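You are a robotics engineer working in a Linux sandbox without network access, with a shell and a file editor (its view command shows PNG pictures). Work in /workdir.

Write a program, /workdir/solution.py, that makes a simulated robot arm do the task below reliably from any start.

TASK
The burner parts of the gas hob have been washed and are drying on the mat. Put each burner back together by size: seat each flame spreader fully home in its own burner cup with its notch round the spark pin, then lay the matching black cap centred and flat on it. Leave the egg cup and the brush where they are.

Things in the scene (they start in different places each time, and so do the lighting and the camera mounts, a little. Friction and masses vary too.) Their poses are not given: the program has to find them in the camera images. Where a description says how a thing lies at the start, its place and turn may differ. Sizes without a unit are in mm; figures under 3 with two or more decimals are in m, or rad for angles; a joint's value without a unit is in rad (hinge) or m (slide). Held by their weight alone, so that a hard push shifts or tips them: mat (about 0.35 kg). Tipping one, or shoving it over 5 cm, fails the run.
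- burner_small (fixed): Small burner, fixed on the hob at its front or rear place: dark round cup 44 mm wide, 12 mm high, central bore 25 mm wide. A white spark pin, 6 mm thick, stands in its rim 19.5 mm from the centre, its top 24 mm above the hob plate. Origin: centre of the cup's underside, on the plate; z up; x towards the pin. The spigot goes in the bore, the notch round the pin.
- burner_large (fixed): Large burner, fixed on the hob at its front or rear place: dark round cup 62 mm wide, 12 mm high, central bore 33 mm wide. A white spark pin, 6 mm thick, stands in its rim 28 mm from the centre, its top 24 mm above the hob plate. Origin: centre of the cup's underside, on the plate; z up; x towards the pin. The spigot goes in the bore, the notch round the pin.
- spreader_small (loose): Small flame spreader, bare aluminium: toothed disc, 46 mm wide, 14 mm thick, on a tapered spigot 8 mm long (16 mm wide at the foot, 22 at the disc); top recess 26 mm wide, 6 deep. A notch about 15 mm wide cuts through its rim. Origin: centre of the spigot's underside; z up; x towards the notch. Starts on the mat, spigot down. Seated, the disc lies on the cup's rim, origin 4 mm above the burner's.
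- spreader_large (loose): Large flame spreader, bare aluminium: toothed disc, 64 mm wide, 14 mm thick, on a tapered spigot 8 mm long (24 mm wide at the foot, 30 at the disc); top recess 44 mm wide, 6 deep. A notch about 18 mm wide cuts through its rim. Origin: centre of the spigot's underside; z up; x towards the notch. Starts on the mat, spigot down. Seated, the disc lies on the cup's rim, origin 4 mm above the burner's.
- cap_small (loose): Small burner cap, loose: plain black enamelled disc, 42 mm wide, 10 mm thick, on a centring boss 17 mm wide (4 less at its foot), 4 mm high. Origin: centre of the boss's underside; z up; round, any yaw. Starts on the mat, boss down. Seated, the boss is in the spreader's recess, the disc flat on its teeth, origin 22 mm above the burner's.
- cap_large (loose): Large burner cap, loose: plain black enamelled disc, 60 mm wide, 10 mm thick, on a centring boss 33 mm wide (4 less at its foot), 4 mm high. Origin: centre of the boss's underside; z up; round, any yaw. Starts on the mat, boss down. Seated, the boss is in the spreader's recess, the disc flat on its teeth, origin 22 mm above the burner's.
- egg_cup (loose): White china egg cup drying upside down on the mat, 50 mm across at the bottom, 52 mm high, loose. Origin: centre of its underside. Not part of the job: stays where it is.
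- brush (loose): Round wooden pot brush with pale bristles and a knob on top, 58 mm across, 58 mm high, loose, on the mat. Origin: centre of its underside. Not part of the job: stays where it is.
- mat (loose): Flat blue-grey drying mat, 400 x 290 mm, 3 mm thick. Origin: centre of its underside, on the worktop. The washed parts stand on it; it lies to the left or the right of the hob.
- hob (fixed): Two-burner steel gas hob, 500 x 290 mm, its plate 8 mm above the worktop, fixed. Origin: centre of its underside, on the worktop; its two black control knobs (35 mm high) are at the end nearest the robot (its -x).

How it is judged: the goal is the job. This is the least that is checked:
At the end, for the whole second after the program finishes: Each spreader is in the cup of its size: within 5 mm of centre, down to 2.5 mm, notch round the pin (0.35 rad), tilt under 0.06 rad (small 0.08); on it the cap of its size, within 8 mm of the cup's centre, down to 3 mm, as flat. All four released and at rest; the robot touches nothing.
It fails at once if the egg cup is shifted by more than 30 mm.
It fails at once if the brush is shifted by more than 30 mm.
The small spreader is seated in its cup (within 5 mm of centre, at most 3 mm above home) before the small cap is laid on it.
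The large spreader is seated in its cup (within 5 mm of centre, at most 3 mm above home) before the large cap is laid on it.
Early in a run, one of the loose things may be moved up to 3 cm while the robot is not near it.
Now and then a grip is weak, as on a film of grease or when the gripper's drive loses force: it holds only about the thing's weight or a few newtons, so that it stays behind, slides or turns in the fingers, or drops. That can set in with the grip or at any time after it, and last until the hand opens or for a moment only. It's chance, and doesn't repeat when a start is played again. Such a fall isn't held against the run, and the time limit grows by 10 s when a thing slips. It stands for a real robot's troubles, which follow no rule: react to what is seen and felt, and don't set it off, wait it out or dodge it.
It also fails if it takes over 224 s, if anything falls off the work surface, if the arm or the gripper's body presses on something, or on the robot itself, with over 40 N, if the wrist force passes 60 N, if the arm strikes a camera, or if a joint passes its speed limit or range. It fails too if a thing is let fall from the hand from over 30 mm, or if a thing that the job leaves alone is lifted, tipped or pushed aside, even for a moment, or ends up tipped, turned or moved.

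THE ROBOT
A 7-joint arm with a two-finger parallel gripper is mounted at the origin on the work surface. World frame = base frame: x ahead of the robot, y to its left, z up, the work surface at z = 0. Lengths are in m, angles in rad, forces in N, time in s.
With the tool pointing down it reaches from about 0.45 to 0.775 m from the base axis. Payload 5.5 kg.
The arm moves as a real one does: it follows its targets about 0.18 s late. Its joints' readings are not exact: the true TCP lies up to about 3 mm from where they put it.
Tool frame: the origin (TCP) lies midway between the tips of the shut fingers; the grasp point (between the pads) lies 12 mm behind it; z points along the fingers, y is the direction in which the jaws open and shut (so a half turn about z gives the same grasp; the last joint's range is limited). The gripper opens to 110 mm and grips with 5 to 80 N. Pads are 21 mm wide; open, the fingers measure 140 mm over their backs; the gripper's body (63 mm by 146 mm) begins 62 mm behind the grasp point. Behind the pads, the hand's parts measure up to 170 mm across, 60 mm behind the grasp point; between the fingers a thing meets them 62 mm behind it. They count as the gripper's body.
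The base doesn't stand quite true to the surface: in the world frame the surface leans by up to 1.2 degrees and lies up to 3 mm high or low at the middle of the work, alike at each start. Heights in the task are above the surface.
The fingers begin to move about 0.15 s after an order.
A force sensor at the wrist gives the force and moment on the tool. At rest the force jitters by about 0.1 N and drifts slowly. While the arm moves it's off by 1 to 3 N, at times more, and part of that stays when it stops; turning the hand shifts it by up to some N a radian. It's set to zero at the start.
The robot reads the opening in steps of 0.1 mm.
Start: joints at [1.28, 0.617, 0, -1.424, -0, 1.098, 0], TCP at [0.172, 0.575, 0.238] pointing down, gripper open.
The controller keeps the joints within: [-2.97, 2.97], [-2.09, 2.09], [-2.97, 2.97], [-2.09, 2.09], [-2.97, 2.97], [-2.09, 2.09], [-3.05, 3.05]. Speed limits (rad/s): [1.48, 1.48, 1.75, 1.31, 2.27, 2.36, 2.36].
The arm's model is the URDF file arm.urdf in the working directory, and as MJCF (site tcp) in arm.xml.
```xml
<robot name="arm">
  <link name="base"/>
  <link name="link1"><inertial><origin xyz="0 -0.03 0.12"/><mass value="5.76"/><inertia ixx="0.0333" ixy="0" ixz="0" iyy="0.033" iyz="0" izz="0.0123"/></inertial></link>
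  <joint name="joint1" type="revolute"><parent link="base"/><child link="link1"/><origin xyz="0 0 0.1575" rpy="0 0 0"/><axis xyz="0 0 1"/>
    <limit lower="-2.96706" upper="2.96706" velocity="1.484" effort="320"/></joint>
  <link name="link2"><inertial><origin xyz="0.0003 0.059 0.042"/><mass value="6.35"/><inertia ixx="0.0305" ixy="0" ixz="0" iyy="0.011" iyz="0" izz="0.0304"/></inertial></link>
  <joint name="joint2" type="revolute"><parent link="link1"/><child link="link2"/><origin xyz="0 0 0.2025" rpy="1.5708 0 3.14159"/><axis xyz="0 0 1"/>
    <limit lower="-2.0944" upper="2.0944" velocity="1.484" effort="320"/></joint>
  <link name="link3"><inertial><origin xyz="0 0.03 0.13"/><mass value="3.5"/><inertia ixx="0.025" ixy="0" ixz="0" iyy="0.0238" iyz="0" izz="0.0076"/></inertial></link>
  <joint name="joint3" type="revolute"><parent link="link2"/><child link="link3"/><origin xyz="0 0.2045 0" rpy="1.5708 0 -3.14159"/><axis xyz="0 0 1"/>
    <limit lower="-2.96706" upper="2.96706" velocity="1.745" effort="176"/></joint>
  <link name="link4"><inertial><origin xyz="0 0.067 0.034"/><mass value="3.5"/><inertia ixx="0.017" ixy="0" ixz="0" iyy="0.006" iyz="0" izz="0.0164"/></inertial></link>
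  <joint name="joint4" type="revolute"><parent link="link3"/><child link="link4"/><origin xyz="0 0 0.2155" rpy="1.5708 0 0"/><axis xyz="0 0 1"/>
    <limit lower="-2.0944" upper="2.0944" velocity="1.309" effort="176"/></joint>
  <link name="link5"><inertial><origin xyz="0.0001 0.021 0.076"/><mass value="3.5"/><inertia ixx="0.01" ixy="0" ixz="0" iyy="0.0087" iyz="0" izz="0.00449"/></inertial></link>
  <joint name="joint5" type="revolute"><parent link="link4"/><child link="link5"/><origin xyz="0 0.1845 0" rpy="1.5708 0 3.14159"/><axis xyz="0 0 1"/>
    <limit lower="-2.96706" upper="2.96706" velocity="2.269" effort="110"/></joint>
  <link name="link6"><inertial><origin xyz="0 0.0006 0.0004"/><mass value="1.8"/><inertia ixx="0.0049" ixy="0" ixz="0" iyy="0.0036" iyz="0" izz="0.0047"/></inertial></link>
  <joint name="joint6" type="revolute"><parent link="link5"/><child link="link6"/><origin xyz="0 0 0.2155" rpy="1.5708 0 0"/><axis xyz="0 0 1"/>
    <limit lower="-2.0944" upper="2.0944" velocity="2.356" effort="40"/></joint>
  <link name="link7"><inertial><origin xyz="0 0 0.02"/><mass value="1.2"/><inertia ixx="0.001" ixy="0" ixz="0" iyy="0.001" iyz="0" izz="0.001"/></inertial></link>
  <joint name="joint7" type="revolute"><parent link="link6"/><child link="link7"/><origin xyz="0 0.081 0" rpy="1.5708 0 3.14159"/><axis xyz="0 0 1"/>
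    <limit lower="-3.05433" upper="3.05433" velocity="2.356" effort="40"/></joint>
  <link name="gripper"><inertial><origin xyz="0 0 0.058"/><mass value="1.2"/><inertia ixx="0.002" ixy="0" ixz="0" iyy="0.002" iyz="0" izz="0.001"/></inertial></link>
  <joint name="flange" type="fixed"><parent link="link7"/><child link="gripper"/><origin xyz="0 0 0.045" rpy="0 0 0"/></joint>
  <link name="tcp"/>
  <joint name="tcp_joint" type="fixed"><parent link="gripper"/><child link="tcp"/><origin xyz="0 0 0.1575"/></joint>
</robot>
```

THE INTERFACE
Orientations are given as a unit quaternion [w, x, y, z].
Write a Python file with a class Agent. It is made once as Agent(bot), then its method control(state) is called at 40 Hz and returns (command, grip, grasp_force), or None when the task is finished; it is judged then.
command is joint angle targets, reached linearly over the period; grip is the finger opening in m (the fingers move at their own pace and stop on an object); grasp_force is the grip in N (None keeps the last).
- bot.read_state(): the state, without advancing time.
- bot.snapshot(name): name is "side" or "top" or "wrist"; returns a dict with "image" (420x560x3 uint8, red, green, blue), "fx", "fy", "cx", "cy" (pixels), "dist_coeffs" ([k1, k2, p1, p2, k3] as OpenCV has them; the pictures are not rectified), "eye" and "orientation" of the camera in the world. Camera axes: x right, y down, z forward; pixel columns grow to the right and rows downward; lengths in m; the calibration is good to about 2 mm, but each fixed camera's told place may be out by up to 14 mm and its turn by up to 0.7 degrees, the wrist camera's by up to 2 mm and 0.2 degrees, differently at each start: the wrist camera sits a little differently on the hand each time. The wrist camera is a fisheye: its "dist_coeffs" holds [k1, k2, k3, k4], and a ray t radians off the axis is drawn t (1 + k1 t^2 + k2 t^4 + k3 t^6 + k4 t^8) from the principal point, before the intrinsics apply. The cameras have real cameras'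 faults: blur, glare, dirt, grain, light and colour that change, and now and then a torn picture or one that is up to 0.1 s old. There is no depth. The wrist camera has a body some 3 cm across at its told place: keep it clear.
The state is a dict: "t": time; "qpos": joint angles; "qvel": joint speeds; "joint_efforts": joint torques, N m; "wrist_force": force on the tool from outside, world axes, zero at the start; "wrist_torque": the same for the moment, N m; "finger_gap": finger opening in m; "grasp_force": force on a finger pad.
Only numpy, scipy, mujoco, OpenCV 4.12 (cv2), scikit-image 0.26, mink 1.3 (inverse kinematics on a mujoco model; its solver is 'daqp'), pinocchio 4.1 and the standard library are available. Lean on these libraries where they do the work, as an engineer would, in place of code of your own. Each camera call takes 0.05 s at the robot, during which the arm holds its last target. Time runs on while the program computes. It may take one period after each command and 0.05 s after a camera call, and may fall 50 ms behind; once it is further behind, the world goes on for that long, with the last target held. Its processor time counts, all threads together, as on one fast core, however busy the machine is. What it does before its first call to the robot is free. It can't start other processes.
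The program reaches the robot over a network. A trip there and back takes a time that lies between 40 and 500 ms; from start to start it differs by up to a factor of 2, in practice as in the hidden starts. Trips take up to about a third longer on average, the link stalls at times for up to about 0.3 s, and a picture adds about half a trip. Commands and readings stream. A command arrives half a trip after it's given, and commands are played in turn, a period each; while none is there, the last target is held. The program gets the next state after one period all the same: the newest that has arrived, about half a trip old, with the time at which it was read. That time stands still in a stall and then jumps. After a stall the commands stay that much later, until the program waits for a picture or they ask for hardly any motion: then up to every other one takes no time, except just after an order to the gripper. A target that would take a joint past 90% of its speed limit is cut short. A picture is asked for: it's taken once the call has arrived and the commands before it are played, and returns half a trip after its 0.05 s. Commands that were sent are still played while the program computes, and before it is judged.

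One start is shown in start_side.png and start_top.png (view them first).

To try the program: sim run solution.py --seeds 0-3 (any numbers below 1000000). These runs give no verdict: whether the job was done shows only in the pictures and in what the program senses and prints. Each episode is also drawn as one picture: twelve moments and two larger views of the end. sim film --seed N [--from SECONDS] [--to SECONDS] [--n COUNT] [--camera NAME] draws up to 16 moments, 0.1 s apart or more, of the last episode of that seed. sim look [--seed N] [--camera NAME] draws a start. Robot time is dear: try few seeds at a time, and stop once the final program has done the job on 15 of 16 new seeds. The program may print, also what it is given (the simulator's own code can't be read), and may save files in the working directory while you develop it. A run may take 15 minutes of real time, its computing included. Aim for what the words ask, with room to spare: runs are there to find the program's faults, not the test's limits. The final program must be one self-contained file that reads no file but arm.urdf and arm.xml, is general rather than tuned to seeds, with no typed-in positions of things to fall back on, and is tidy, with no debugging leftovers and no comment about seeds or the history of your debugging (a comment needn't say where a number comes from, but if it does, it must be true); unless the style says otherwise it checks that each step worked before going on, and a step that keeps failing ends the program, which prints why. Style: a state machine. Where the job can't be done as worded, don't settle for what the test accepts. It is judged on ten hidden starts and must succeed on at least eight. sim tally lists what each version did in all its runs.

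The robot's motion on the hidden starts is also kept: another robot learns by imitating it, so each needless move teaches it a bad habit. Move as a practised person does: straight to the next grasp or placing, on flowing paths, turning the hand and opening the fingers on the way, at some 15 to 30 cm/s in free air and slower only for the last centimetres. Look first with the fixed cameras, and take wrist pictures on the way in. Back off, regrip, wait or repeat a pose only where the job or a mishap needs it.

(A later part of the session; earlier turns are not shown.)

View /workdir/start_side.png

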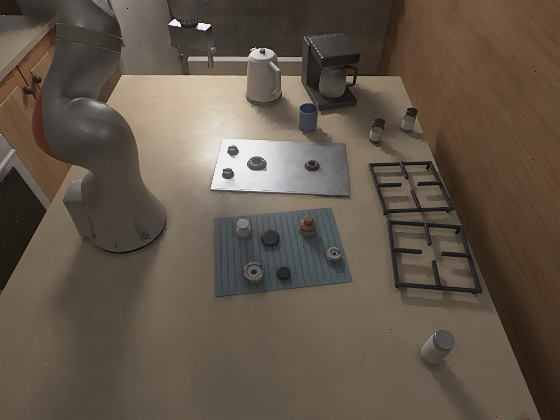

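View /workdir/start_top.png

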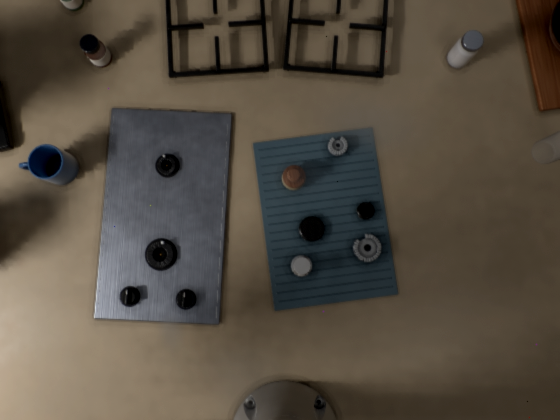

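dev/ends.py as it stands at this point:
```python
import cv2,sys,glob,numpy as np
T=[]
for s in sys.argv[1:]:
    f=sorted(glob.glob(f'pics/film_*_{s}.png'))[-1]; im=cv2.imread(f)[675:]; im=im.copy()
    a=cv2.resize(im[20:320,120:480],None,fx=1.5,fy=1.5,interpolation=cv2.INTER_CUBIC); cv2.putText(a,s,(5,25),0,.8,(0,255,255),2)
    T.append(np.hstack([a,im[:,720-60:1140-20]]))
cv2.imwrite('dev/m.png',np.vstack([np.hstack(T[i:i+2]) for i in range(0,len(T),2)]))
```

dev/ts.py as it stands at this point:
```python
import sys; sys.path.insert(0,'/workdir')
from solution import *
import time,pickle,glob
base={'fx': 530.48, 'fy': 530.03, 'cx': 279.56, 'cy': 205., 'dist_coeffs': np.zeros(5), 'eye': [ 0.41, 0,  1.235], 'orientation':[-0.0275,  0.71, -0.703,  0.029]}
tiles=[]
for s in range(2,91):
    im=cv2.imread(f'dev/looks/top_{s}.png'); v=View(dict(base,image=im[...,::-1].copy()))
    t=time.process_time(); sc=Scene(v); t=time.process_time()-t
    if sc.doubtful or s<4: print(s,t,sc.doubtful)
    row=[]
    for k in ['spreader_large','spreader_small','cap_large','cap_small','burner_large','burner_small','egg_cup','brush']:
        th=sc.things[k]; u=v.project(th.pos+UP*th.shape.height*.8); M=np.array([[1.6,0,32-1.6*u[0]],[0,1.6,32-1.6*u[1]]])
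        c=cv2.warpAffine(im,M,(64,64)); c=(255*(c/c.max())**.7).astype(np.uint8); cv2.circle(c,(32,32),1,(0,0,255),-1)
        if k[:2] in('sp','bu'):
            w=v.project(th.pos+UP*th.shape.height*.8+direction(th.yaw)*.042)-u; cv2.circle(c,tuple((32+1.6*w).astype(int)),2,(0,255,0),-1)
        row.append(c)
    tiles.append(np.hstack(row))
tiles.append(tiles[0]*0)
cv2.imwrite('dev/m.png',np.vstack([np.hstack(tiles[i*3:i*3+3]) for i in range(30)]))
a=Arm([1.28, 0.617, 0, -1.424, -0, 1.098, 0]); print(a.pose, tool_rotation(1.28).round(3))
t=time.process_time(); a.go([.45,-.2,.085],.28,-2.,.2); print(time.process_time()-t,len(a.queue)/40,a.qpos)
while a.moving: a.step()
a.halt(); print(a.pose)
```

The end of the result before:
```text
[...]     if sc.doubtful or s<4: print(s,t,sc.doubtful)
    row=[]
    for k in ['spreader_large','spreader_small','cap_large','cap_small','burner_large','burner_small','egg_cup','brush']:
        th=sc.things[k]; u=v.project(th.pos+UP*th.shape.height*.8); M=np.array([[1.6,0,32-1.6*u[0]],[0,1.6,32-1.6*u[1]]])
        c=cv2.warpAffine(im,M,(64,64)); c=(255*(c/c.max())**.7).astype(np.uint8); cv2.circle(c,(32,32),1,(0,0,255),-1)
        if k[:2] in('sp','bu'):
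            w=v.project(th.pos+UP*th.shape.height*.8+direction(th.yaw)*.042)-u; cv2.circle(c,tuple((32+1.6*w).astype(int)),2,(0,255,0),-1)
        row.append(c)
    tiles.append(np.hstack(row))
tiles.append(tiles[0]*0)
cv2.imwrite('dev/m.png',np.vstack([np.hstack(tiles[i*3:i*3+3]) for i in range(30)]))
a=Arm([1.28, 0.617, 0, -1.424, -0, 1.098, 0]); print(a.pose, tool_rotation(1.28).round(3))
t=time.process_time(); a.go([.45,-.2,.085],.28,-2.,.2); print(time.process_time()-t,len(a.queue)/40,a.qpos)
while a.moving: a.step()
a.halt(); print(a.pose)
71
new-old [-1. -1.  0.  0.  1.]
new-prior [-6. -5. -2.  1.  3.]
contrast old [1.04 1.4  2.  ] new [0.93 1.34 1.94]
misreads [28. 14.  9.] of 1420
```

```bash
cd /workdir && cat >> dev/pint.py <<'EOF'
print(out[out[:,4:].sum(1)>0])
base={'fx': 530.48, 'fy': 530.03, 'cx': 279.56, 'cy': 205., 'dist_coeffs': np.zeros(5), 'eye': [ 0.41, 0,  1.235], 'orientation':[-0.0275,  0.71, -0.703,  0.029]}
d=[]
for s in range(2,91):
    im=cv2.imread(f'dev/looks/top_{s}.png'); v=View(dict(base,image=im[...,::-1].copy())); sc=Scene(v)
    for n in('burner_large','burner_small'):
        th=sc.things[n]; y,c=new.pin_yaw(v,th,th.pos); d.append([np.degrees(wrap(y-old.pin_yaw(v,th,th.pos)[0])),c,np.degrees(y)])
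print(np.percentile(d,[0,5,50,95,100],axis=0))
EOF
sed -i 's/^            bad+=.*/&\n            yy,cc=new.pin_yaw(v,th,p,prior)\n            if abs(wrap(yy-y2))>.4: print(n,(p-pos)*1000,round(cc,2))/' dev/pint.py; python dev/pint.py
```

```text
burner_large [-4.5  0.3 -0. ] 0.05
burner_small [-3.1 -0.4  0.9] 0.06
burner_large [-3.8 -1.3  1. ] 0.02
burner_large [-3.6 -0.1  1.9] 0.03
burner_large [-3.   2.1  0.4] 0.07
burner_small [-2.5 -1.3  2.2] 0.03
burner_large [-3.4  1.3 -2.6] 0.03
burner_small [-2.9 -1.9  0. ] 0.03
burner_small [-3.4 -0.1  2.8] 0.12
71
new-old [-1. -1.  0.  0.  1.]
new-prior [-6. -5. -2.  1.  3.]
contrast old [1.04 1.4  2.  ] new [0.93 1.34 1.94]
misreads [28. 14.  9.] of 1420
[[ 0.   -3.    2.27  2.22  2.    0.    0.  ]
 [ 0.   -2.    2.46  2.24  1.    1.    1.  ]
 [ 0.   -4.    1.63  1.48  1.    0.    0.  ]
 [ 0.   -4.    2.27  2.05  1.    1.    0.  ]
 [ 0.   -2.    1.89  1.7   1.    1.    1.  ]
 [ 0.   -4.    1.52  1.4   1.    1.    1.  ]
 [-1.   -3.    2.5   2.41  1.    1.    1.  ]
 [ 0.   -6.    2.51  2.33  1.    1.    0.  ]
 [ 0.   -1.    2.28  2.04  1.    1.    1.  ]
 [ 0.   -2.    2.26  2.21  1.    1.    1.  ]
 [ 0.   -5.    2.    1.9   1.    0.    0.  ]
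 [ 0.   -3.    1.97  1.96  1.    0.    0.  ]
 [ 0.    0.    1.67  1.48  1.    0.    0.  ]
 [ 0.   -1.    1.6   1.6   1.    1.    0.  ]
 [ 0.    0.    1.44  1.38  1.    0.    0.  ]
 [-1.   -4.    1.4   1.36  1.    0.    0.  ]
 [ 1.    1.    2.26  2.11  0.    1.    1.  ]
 [-1.   -4.    2.    1.95  1.    0.    0.  ]
 [ 0.   -5.    2.36  2.27  1.    1.    0.  ]
 [ 0.   -5.    2.67  2.41  1.    1.    1.  ]
 [ 0.   -2.    1.47  1.45  1.    0.    0.  ]
 [ 0.    3.    1.65  1.61  4.    0.    0.  ]
 [ 0.   -3.    1.95  1.87  2.    1.    0.  ]
 [ 0.   -3.    2.14  2.06  1.    1.    1.  ]]
[[ -3.     0.58 -25.  ]
 [ -1.     1.2  -21.  ]
 [  0.     3.34   5.  ]
 [  1.     6.7   33.  ]
 [  2.     9.28  37.  ]]
```

```bash
cd /workdir && awk 'length>120{print FILENAME": "FNR": "length}' solution.py; md5sum solution.py; sim run solution.py --seeds 108-111 && python dev/ends.py 108 109 110 111
```

View /workdir/dev/m.png

```text
3f4da70d960107c160a0ed71303371ba  solution.py
seed 108: ran (51.47 s, 1.07 s of it while the program computed)
  peaks (forces smoothed over 0.04 s; joint_speed as a share of its limit): {'wrist_N': 2.89, 'joint_speed': 0.7}
  printed:
      14.2 s  spreader_large placed
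      25.8 s  spreader_small placed
      36.5 s  cap_large placed
      48.2 s  cap_small placed
      50.0 s  both burners are assembled
seed 109: ran (44.8 s, 1.06 s of it while the program computed)
  peaks (forces smoothed over 0.04 s; joint_speed as a share of its limit): {'wrist_N': 3.6, 'joint_speed': 0.59}
  printed:
      11.9 s  spreader_small placed
      21.9 s  spreader_large placed
      31.5 s  cap_small placed
      41.1 s  cap_large placed
      43.4 s  both burners are assembled
seed 110: ran (47.43 s, 1.05 s of it while the program computed)
  peaks (forces smoothed over 0.04 s; joint_speed as a share of its limit): {'wrist_N': 3.38, 'joint_speed': 0.61}
  printed:
      12.4 s  spreader_small placed
      22.4 s  spreader_large placed
      32.9 s  cap_small placed
      43.6 s  cap_large placed
      45.9 s  both burners are assembled
seed 111: ran (51.2 s, 1.1 s of it while the program computed)
  peaks (forces smoothed over 0.04 s; joint_speed as a share of its limit): {'wrist_N': 3.56, 'joint_speed': 0.64}
  printed:
      13.9 s  spreader_large placed
      25.2 s  spreader_small placed
      36.0 s  cap_small placed
      47.6 s  cap_large placed
      49.6 s  both burners are assembled
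seed 108 drawn, picture: /workdir/pics/film_48_108.png
seed 109 drawn, picture: /workdir/pics/film_48_109.png
seed 110 drawn, picture: /workdir/pics/film_48_110.png
seed 111 drawn, picture: /workdir/pics/film_48_111.png
4 run
```

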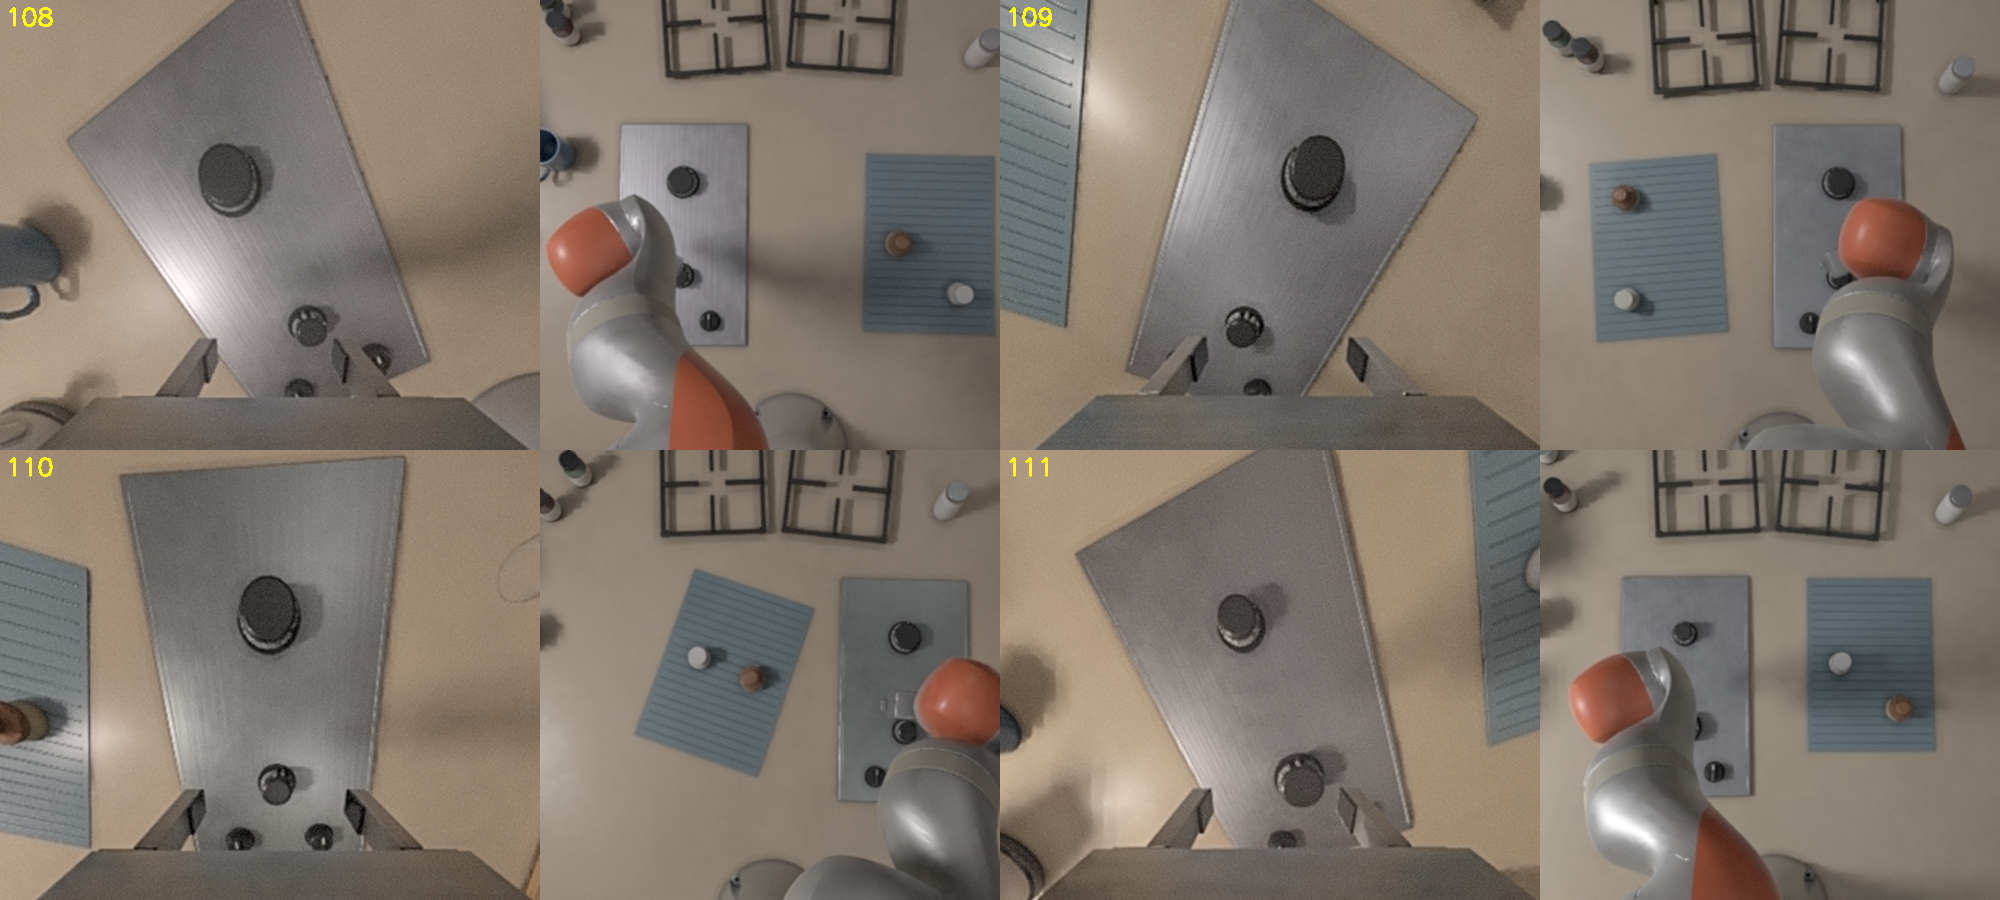

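```bash
cd /workdir && sim run solution.py --seeds 112-115 && python dev/ends.py 112 113 114 115
```

View /workdir/dev/m.png

```text
seed 112: ran (52.35 s, 1.07 s of it while the program computed)
  peaks (forces smoothed over 0.04 s; joint_speed as a share of its limit): {'wrist_N': 3.26, 'joint_speed': 0.59}
  printed:
      14.7 s  spreader_small placed
      26.7 s  spreader_large placed
      37.3 s  cap_small placed
      48.3 s  cap_large placed
      50.8 s  both burners are assembled
seed 113: ran (45.13 s, 1.12 s of it while the program computed)
  peaks (forces smoothed over 0.04 s; joint_speed as a share of its limit): {'wrist_N': 3.2, 'joint_speed': 0.51}
  printed:
      13.2 s  spreader_small placed
      23.3 s  spreader_large placed
      32.5 s  cap_small placed
      41.7 s  cap_large placed
      43.6 s  both burners are assembled
seed 114: ran (48.6 s, 1.08 s of it while the program computed)
  peaks (forces smoothed over 0.04 s; joint_speed as a share of its limit): {'wrist_N': 3.34, 'joint_speed': 0.59}
  printed:
      13.2 s  spreader_large placed
      23.6 s  spreader_small placed
      33.7 s  cap_small placed
      44.9 s  cap_large placed
      47.0 s  both burners are assembled
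seed 115: ran (53.71 s, 1.16 s of it while the program computed)
  peaks (forces smoothed over 0.04 s; joint_speed as a share of its limit): {'wrist_N': 3.64, 'joint_speed': 0.54}
  printed:
      14.0 s  spreader_large placed
      25.4 s  spreader_small placed
      37.4 s  cap_small placed
      50.0 s  cap_large placed
      52.1 s  both burners are assembled
seed 112 drawn, picture: /workdir/pics/film_52_112.png
seed 113 drawn, picture: /workdir/pics/film_52_113.png
seed 114 drawn, picture: /workdir/pics/film_52_114.png
seed 115 drawn, picture: /workdir/pics/film_52_115.png
4 run
```

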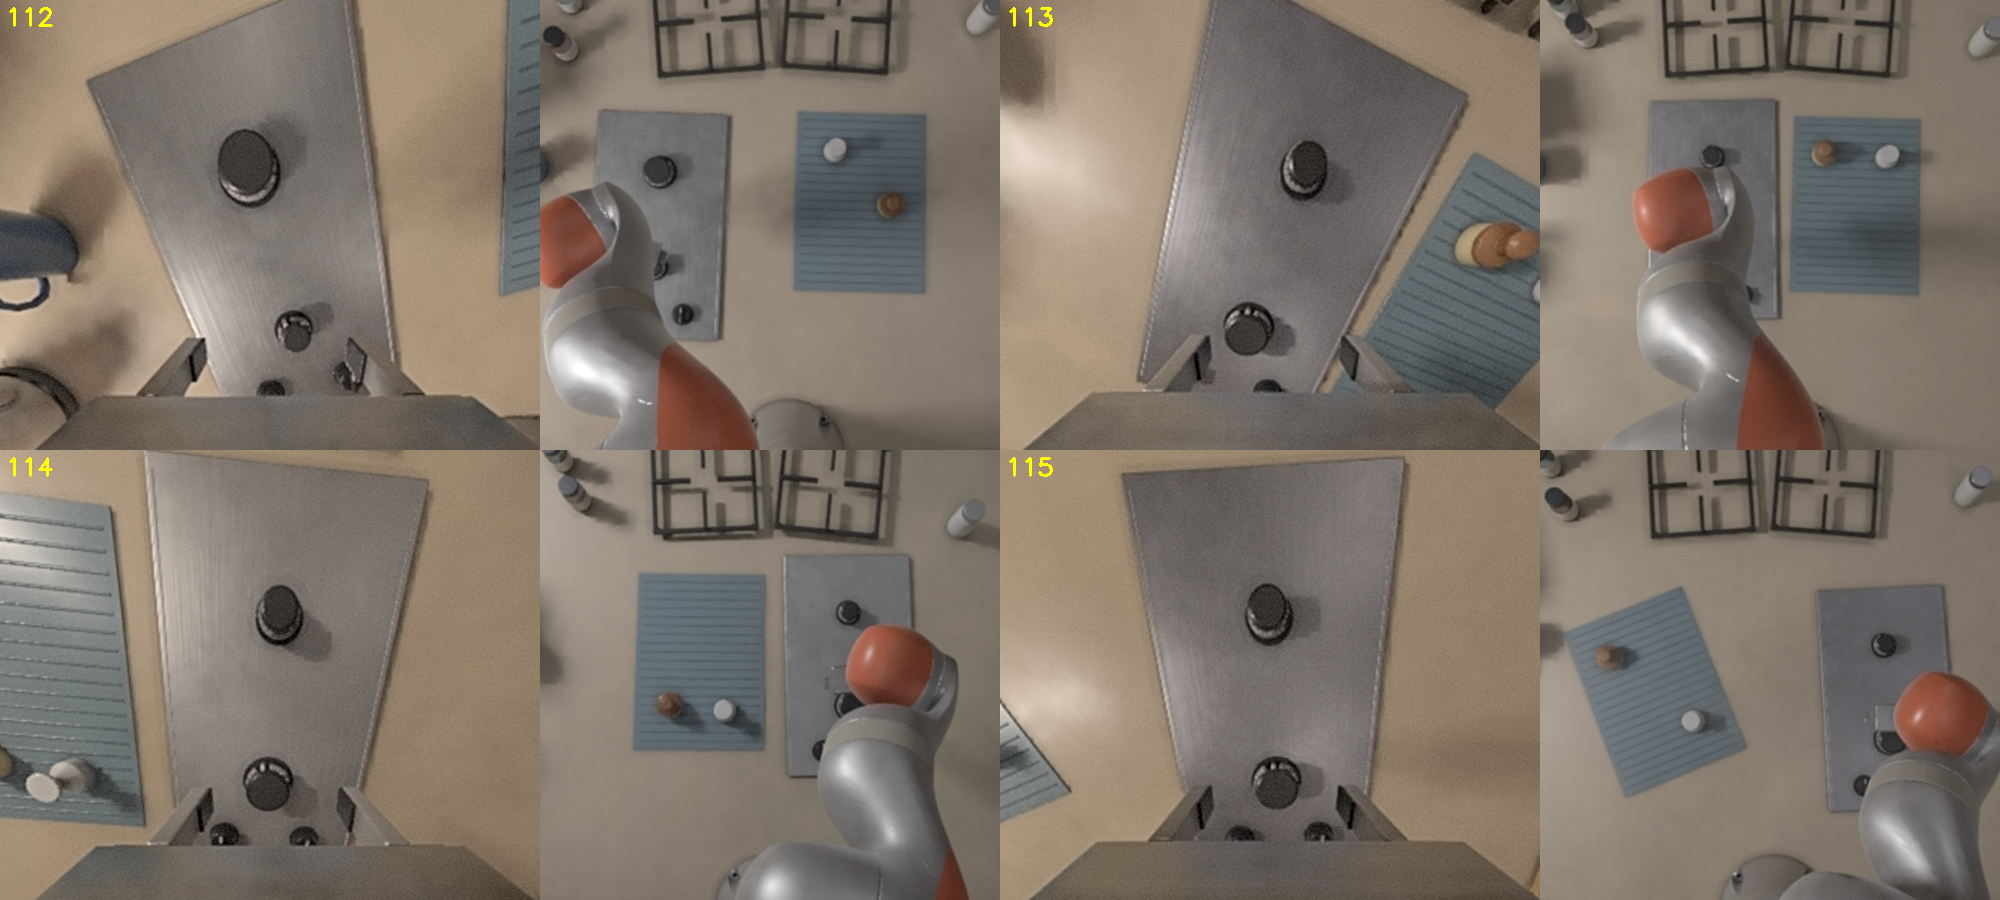

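```bash
cd /workdir && sim run solution.py --seeds 116-119 && python dev/ends.py 116 117 118 119
```

View /workdir/dev/m.png

```text
seed 116: ran (52.89 s, 1.2 s of it while the program computed)
  peaks (forces smoothed over 0.04 s; joint_speed as a share of its limit): {'wrist_N': 3.63, 'joint_speed': 0.66}
  printed:
      12.2 s  spreader_large placed
      21.9 s  spreader_small placed
      32.3 s  cap_large placed
      38.2 s  cap_small slipped from the fingers
      49.2 s  cap_small placed
      51.4 s  both burners are assembled
seed 117: ran (46.25 s, 1.14 s of it while the program computed)
  peaks (forces smoothed over 0.04 s; joint_speed as a share of its limit): {'wrist_N': 3.26, 'joint_speed': 0.68}
  printed:
      12.2 s  spreader_small placed
      22.5 s  spreader_large placed
      32.5 s  cap_small placed
      42.7 s  cap_large placed
      44.8 s  both burners are assembled
seed 118: ran (51.53 s, 1.15 s of it while the program computed)
  peaks (forces smoothed over 0.04 s; joint_speed as a share of its limit): {'wrist_N': 3.65, 'joint_speed': 0.57}
  printed:
      12.9 s  spreader_small placed
      24.8 s  spreader_large placed
      35.6 s  cap_small placed
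      47.9 s  cap_large placed
      50.0 s  both burners are assembled
seed 119: ran (50.7 s, 1.11 s of it while the program computed)
  peaks (forces smoothed over 0.04 s; joint_speed as a share of its limit): {'wrist_N': 3.49, 'joint_speed': 0.69}
  printed:
      13.4 s  spreader_large placed
      24.8 s  spreader_small placed
      35.7 s  cap_large placed
      46.8 s  cap_small placed
      49.1 s  both burners are assembled
seed 116 drawn, picture: /workdir/pics/film_56_116.png
seed 117 drawn, picture: /workdir/pics/film_56_117.png
seed 118 drawn, picture: /workdir/pics/film_56_118.png
seed 119 drawn, picture: /workdir/pics/film_56_119.png
4 run
```

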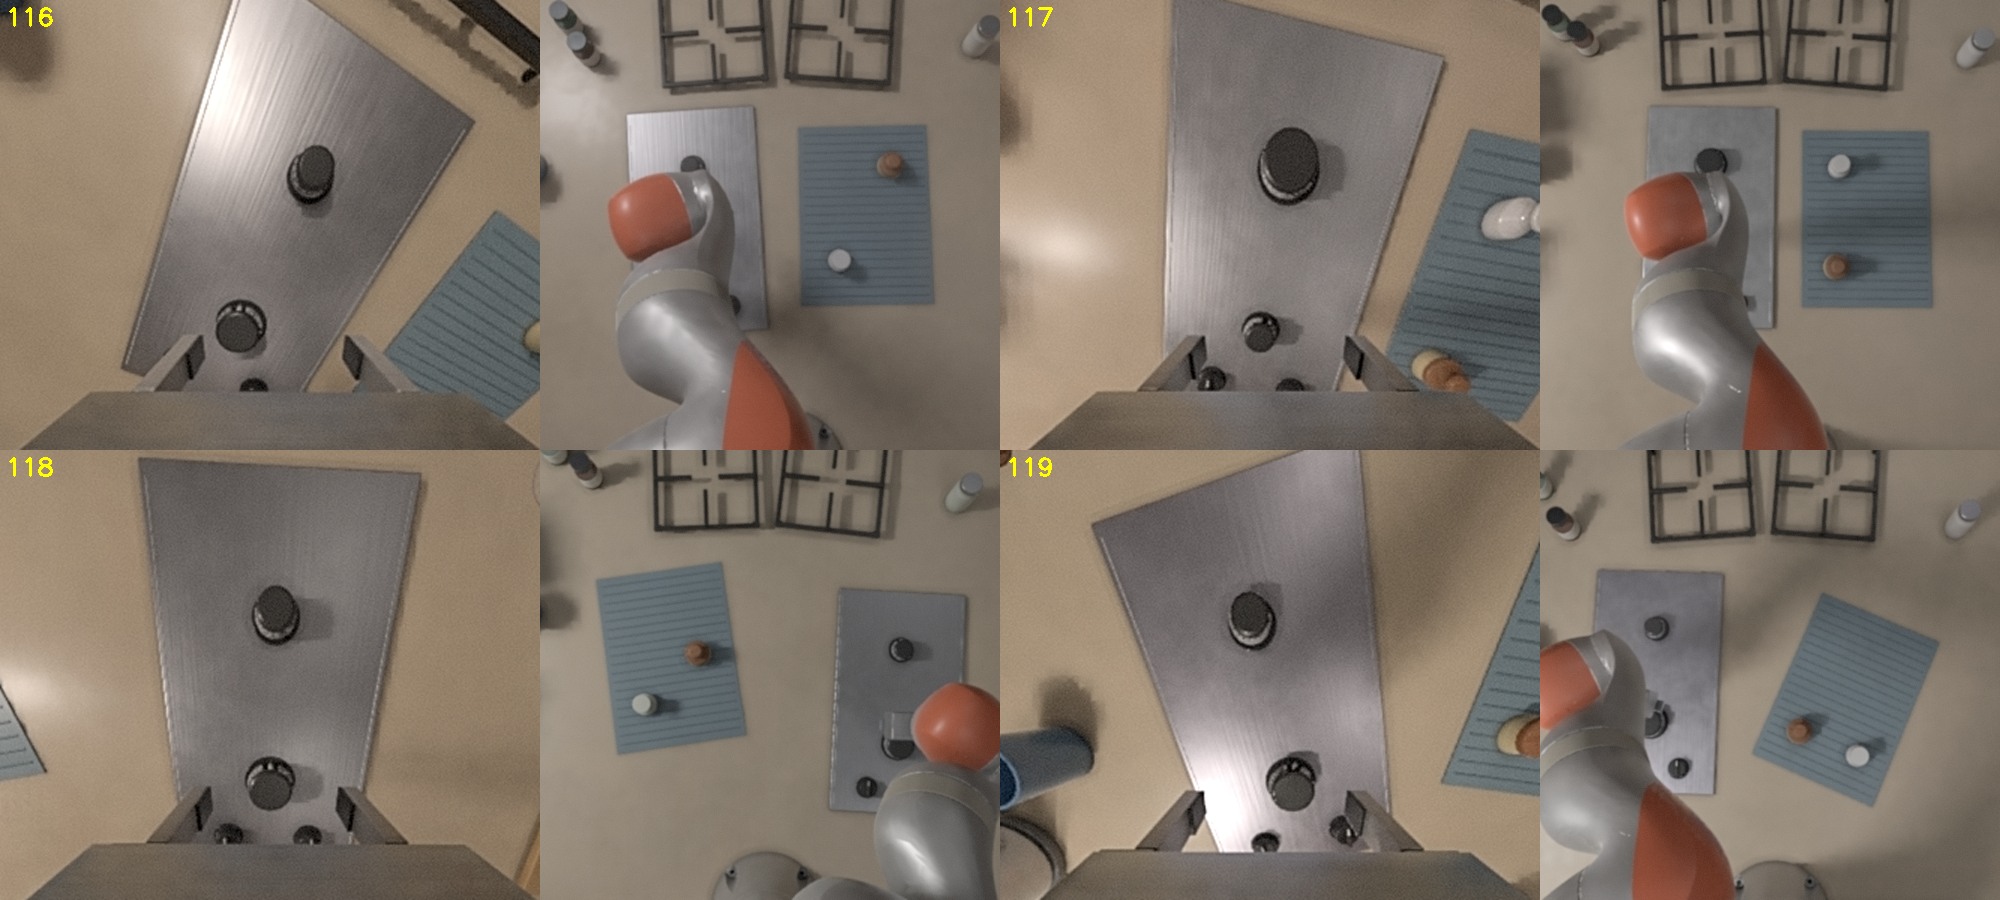

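```bash
cd /workdir && sim run solution.py --seeds 120-123 && python dev/ends.py 120 121 122 123; sim tally | tail -8; md5sum solution.py
```

View /workdir/dev/m.png

```text
seed 120: ran (52.27 s, 1.09 s of it while the program computed)
  peaks (forces smoothed over 0.04 s; joint_speed as a share of its limit): {'wrist_N': 3.67, 'joint_speed': 0.56}
  printed:
      14.0 s  spreader_large placed
      25.6 s  spreader_small placed
      36.7 s  cap_small placed
      48.1 s  cap_large placed
      50.6 s  both burners are assembled
seed 121: ran (47.18 s, 1.17 s of it while the program computed)
  peaks (forces smoothed over 0.04 s; joint_speed as a share of its limit): {'wrist_N': 3.25, 'joint_speed': 0.5}
  printed:
      13.4 s  spreader_large placed
      23.7 s  spreader_small placed
      33.3 s  cap_small placed
      43.7 s  cap_large placed
      45.6 s  both burners are assembled
seed 122: ran (61.64 s, 1.23 s of it while the program computed)
  peaks (forces smoothed over 0.04 s; joint_speed as a share of its limit): {'wrist_N': 3.66, 'joint_speed': 0.65}
  printed:
      12.6 s  spreader_large placed
      23.3 s  spreader_small placed
      29.2 s  cap_large slipped from the fingers
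      40.4 s  cap_large placed
      46.5 s  cap_small slipped from the fingers
      57.8 s  cap_small placed
      60.1 s  both burners are assembled
seed 123: ran (46.55 s, 1.17 s of it while the program computed)
  peaks (forces smoothed over 0.04 s; joint_speed as a share of its limit): {'wrist_N': 3.41, 'joint_speed': 0.65}
  printed:
      11.7 s  spreader_large placed
      21.7 s  spreader_small placed
      32.4 s  cap_large placed
      43.0 s  cap_small placed
      45.1 s  both burners are assembled
seed 120 drawn, picture: /workdir/pics/film_60_120.png
seed 121 drawn, picture: /workdir/pics/film_60_121.png
seed 122 drawn, picture: /workdir/pics/film_60_122.png
seed 123 drawn, picture: /workdir/pics/film_60_123.png
4 run
version 12, dev/logged.py: 3 runs, on seeds 14-16; peak wrist force 8 N, highest fall 16 mm, largest shift of a thing to be left alone 0 mm
version 13, dev/logged.py: 2 runs, on seeds 17-18; peak wrist force 3 N, highest fall 2 mm, largest shift of a thing to be left alone 0 mm
version 14, dev/logged.py: 1 runs, on seeds 19; peak wrist force 3 N, highest fall 2 mm, largest shift of a thing to be left alone 0 mm
version 15, dev/logged.py: 1 runs, on seeds 20; peak wrist force 3 N, highest fall 2 mm, largest shift of a thing to be left alone 0 mm
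version 16, dev/logged.py: 1 runs, on seeds 21; peak wrist force 3 N, highest fall 16 mm, largest shift of a thing to be left alone 0 mm
version 17, solution.py: 8 runs, on seeds 100-107; peak wrist force 8 N, highest fall 3 mm, largest shift of a thing to be left alone 0 mm
version 18, dev/logged.py: 1 runs, on seeds 107; peak wrist force 3 N, highest fall 0 mm, largest shift of a thing to be left alone 0 mm
version 19, solution.py as it stands: 16 runs, on seeds 108-123; peak wrist force 4 N, highest fall 9 mm, largest shift of a thing to be left alone 0 mm
3f4da70d960107c160a0ed71303371ba  solution.py
```

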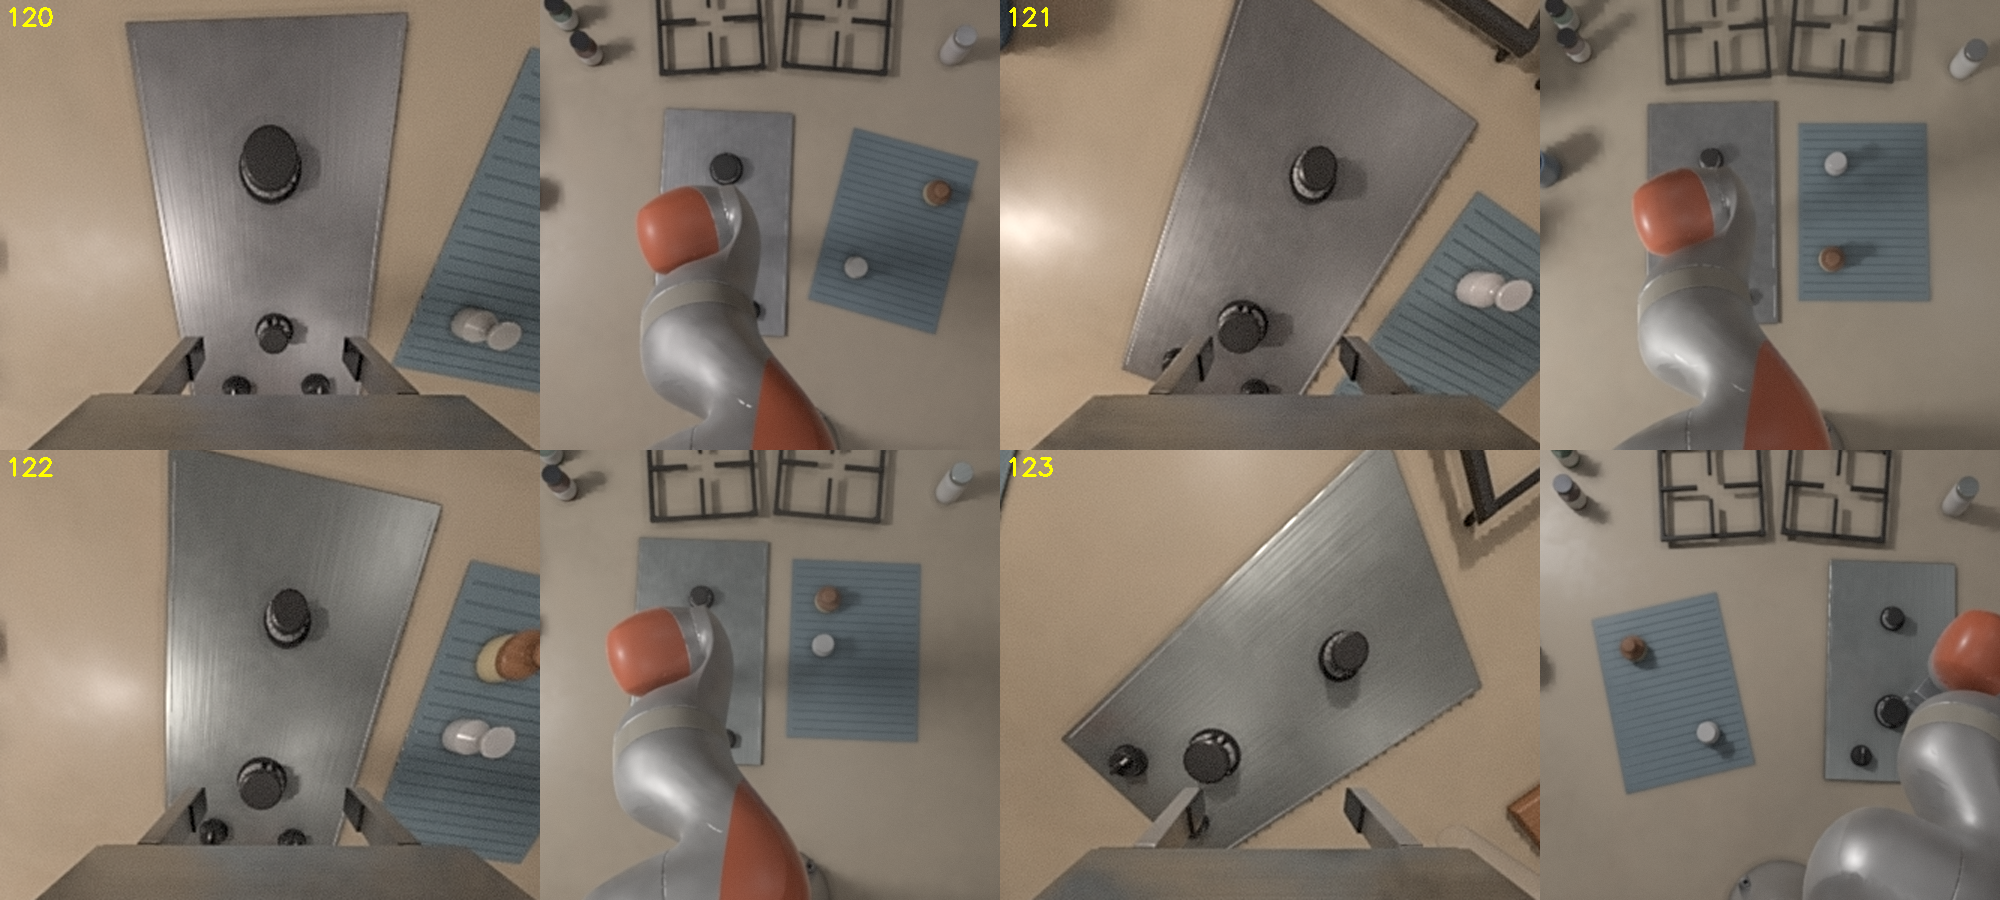

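```bash
cd /workdir && grep -n -i "seed\|debug\|todo\|pickle\|imwrite\|open(" solution.py; grep -n "print(" solution.py; md5sum solution.py; sim tally | tail -1
```

```text
799:        print(f"{self.state['t']:6.1f} s  {text}")
3f4da70d960107c160a0ed71303371ba  solution.py
version 19, solution.py as it stands: 16 runs, on seeds 108-123; peak wrist force 4 N, highest fall 9 mm, largest shift of a thing to be left alone 0 mm
```

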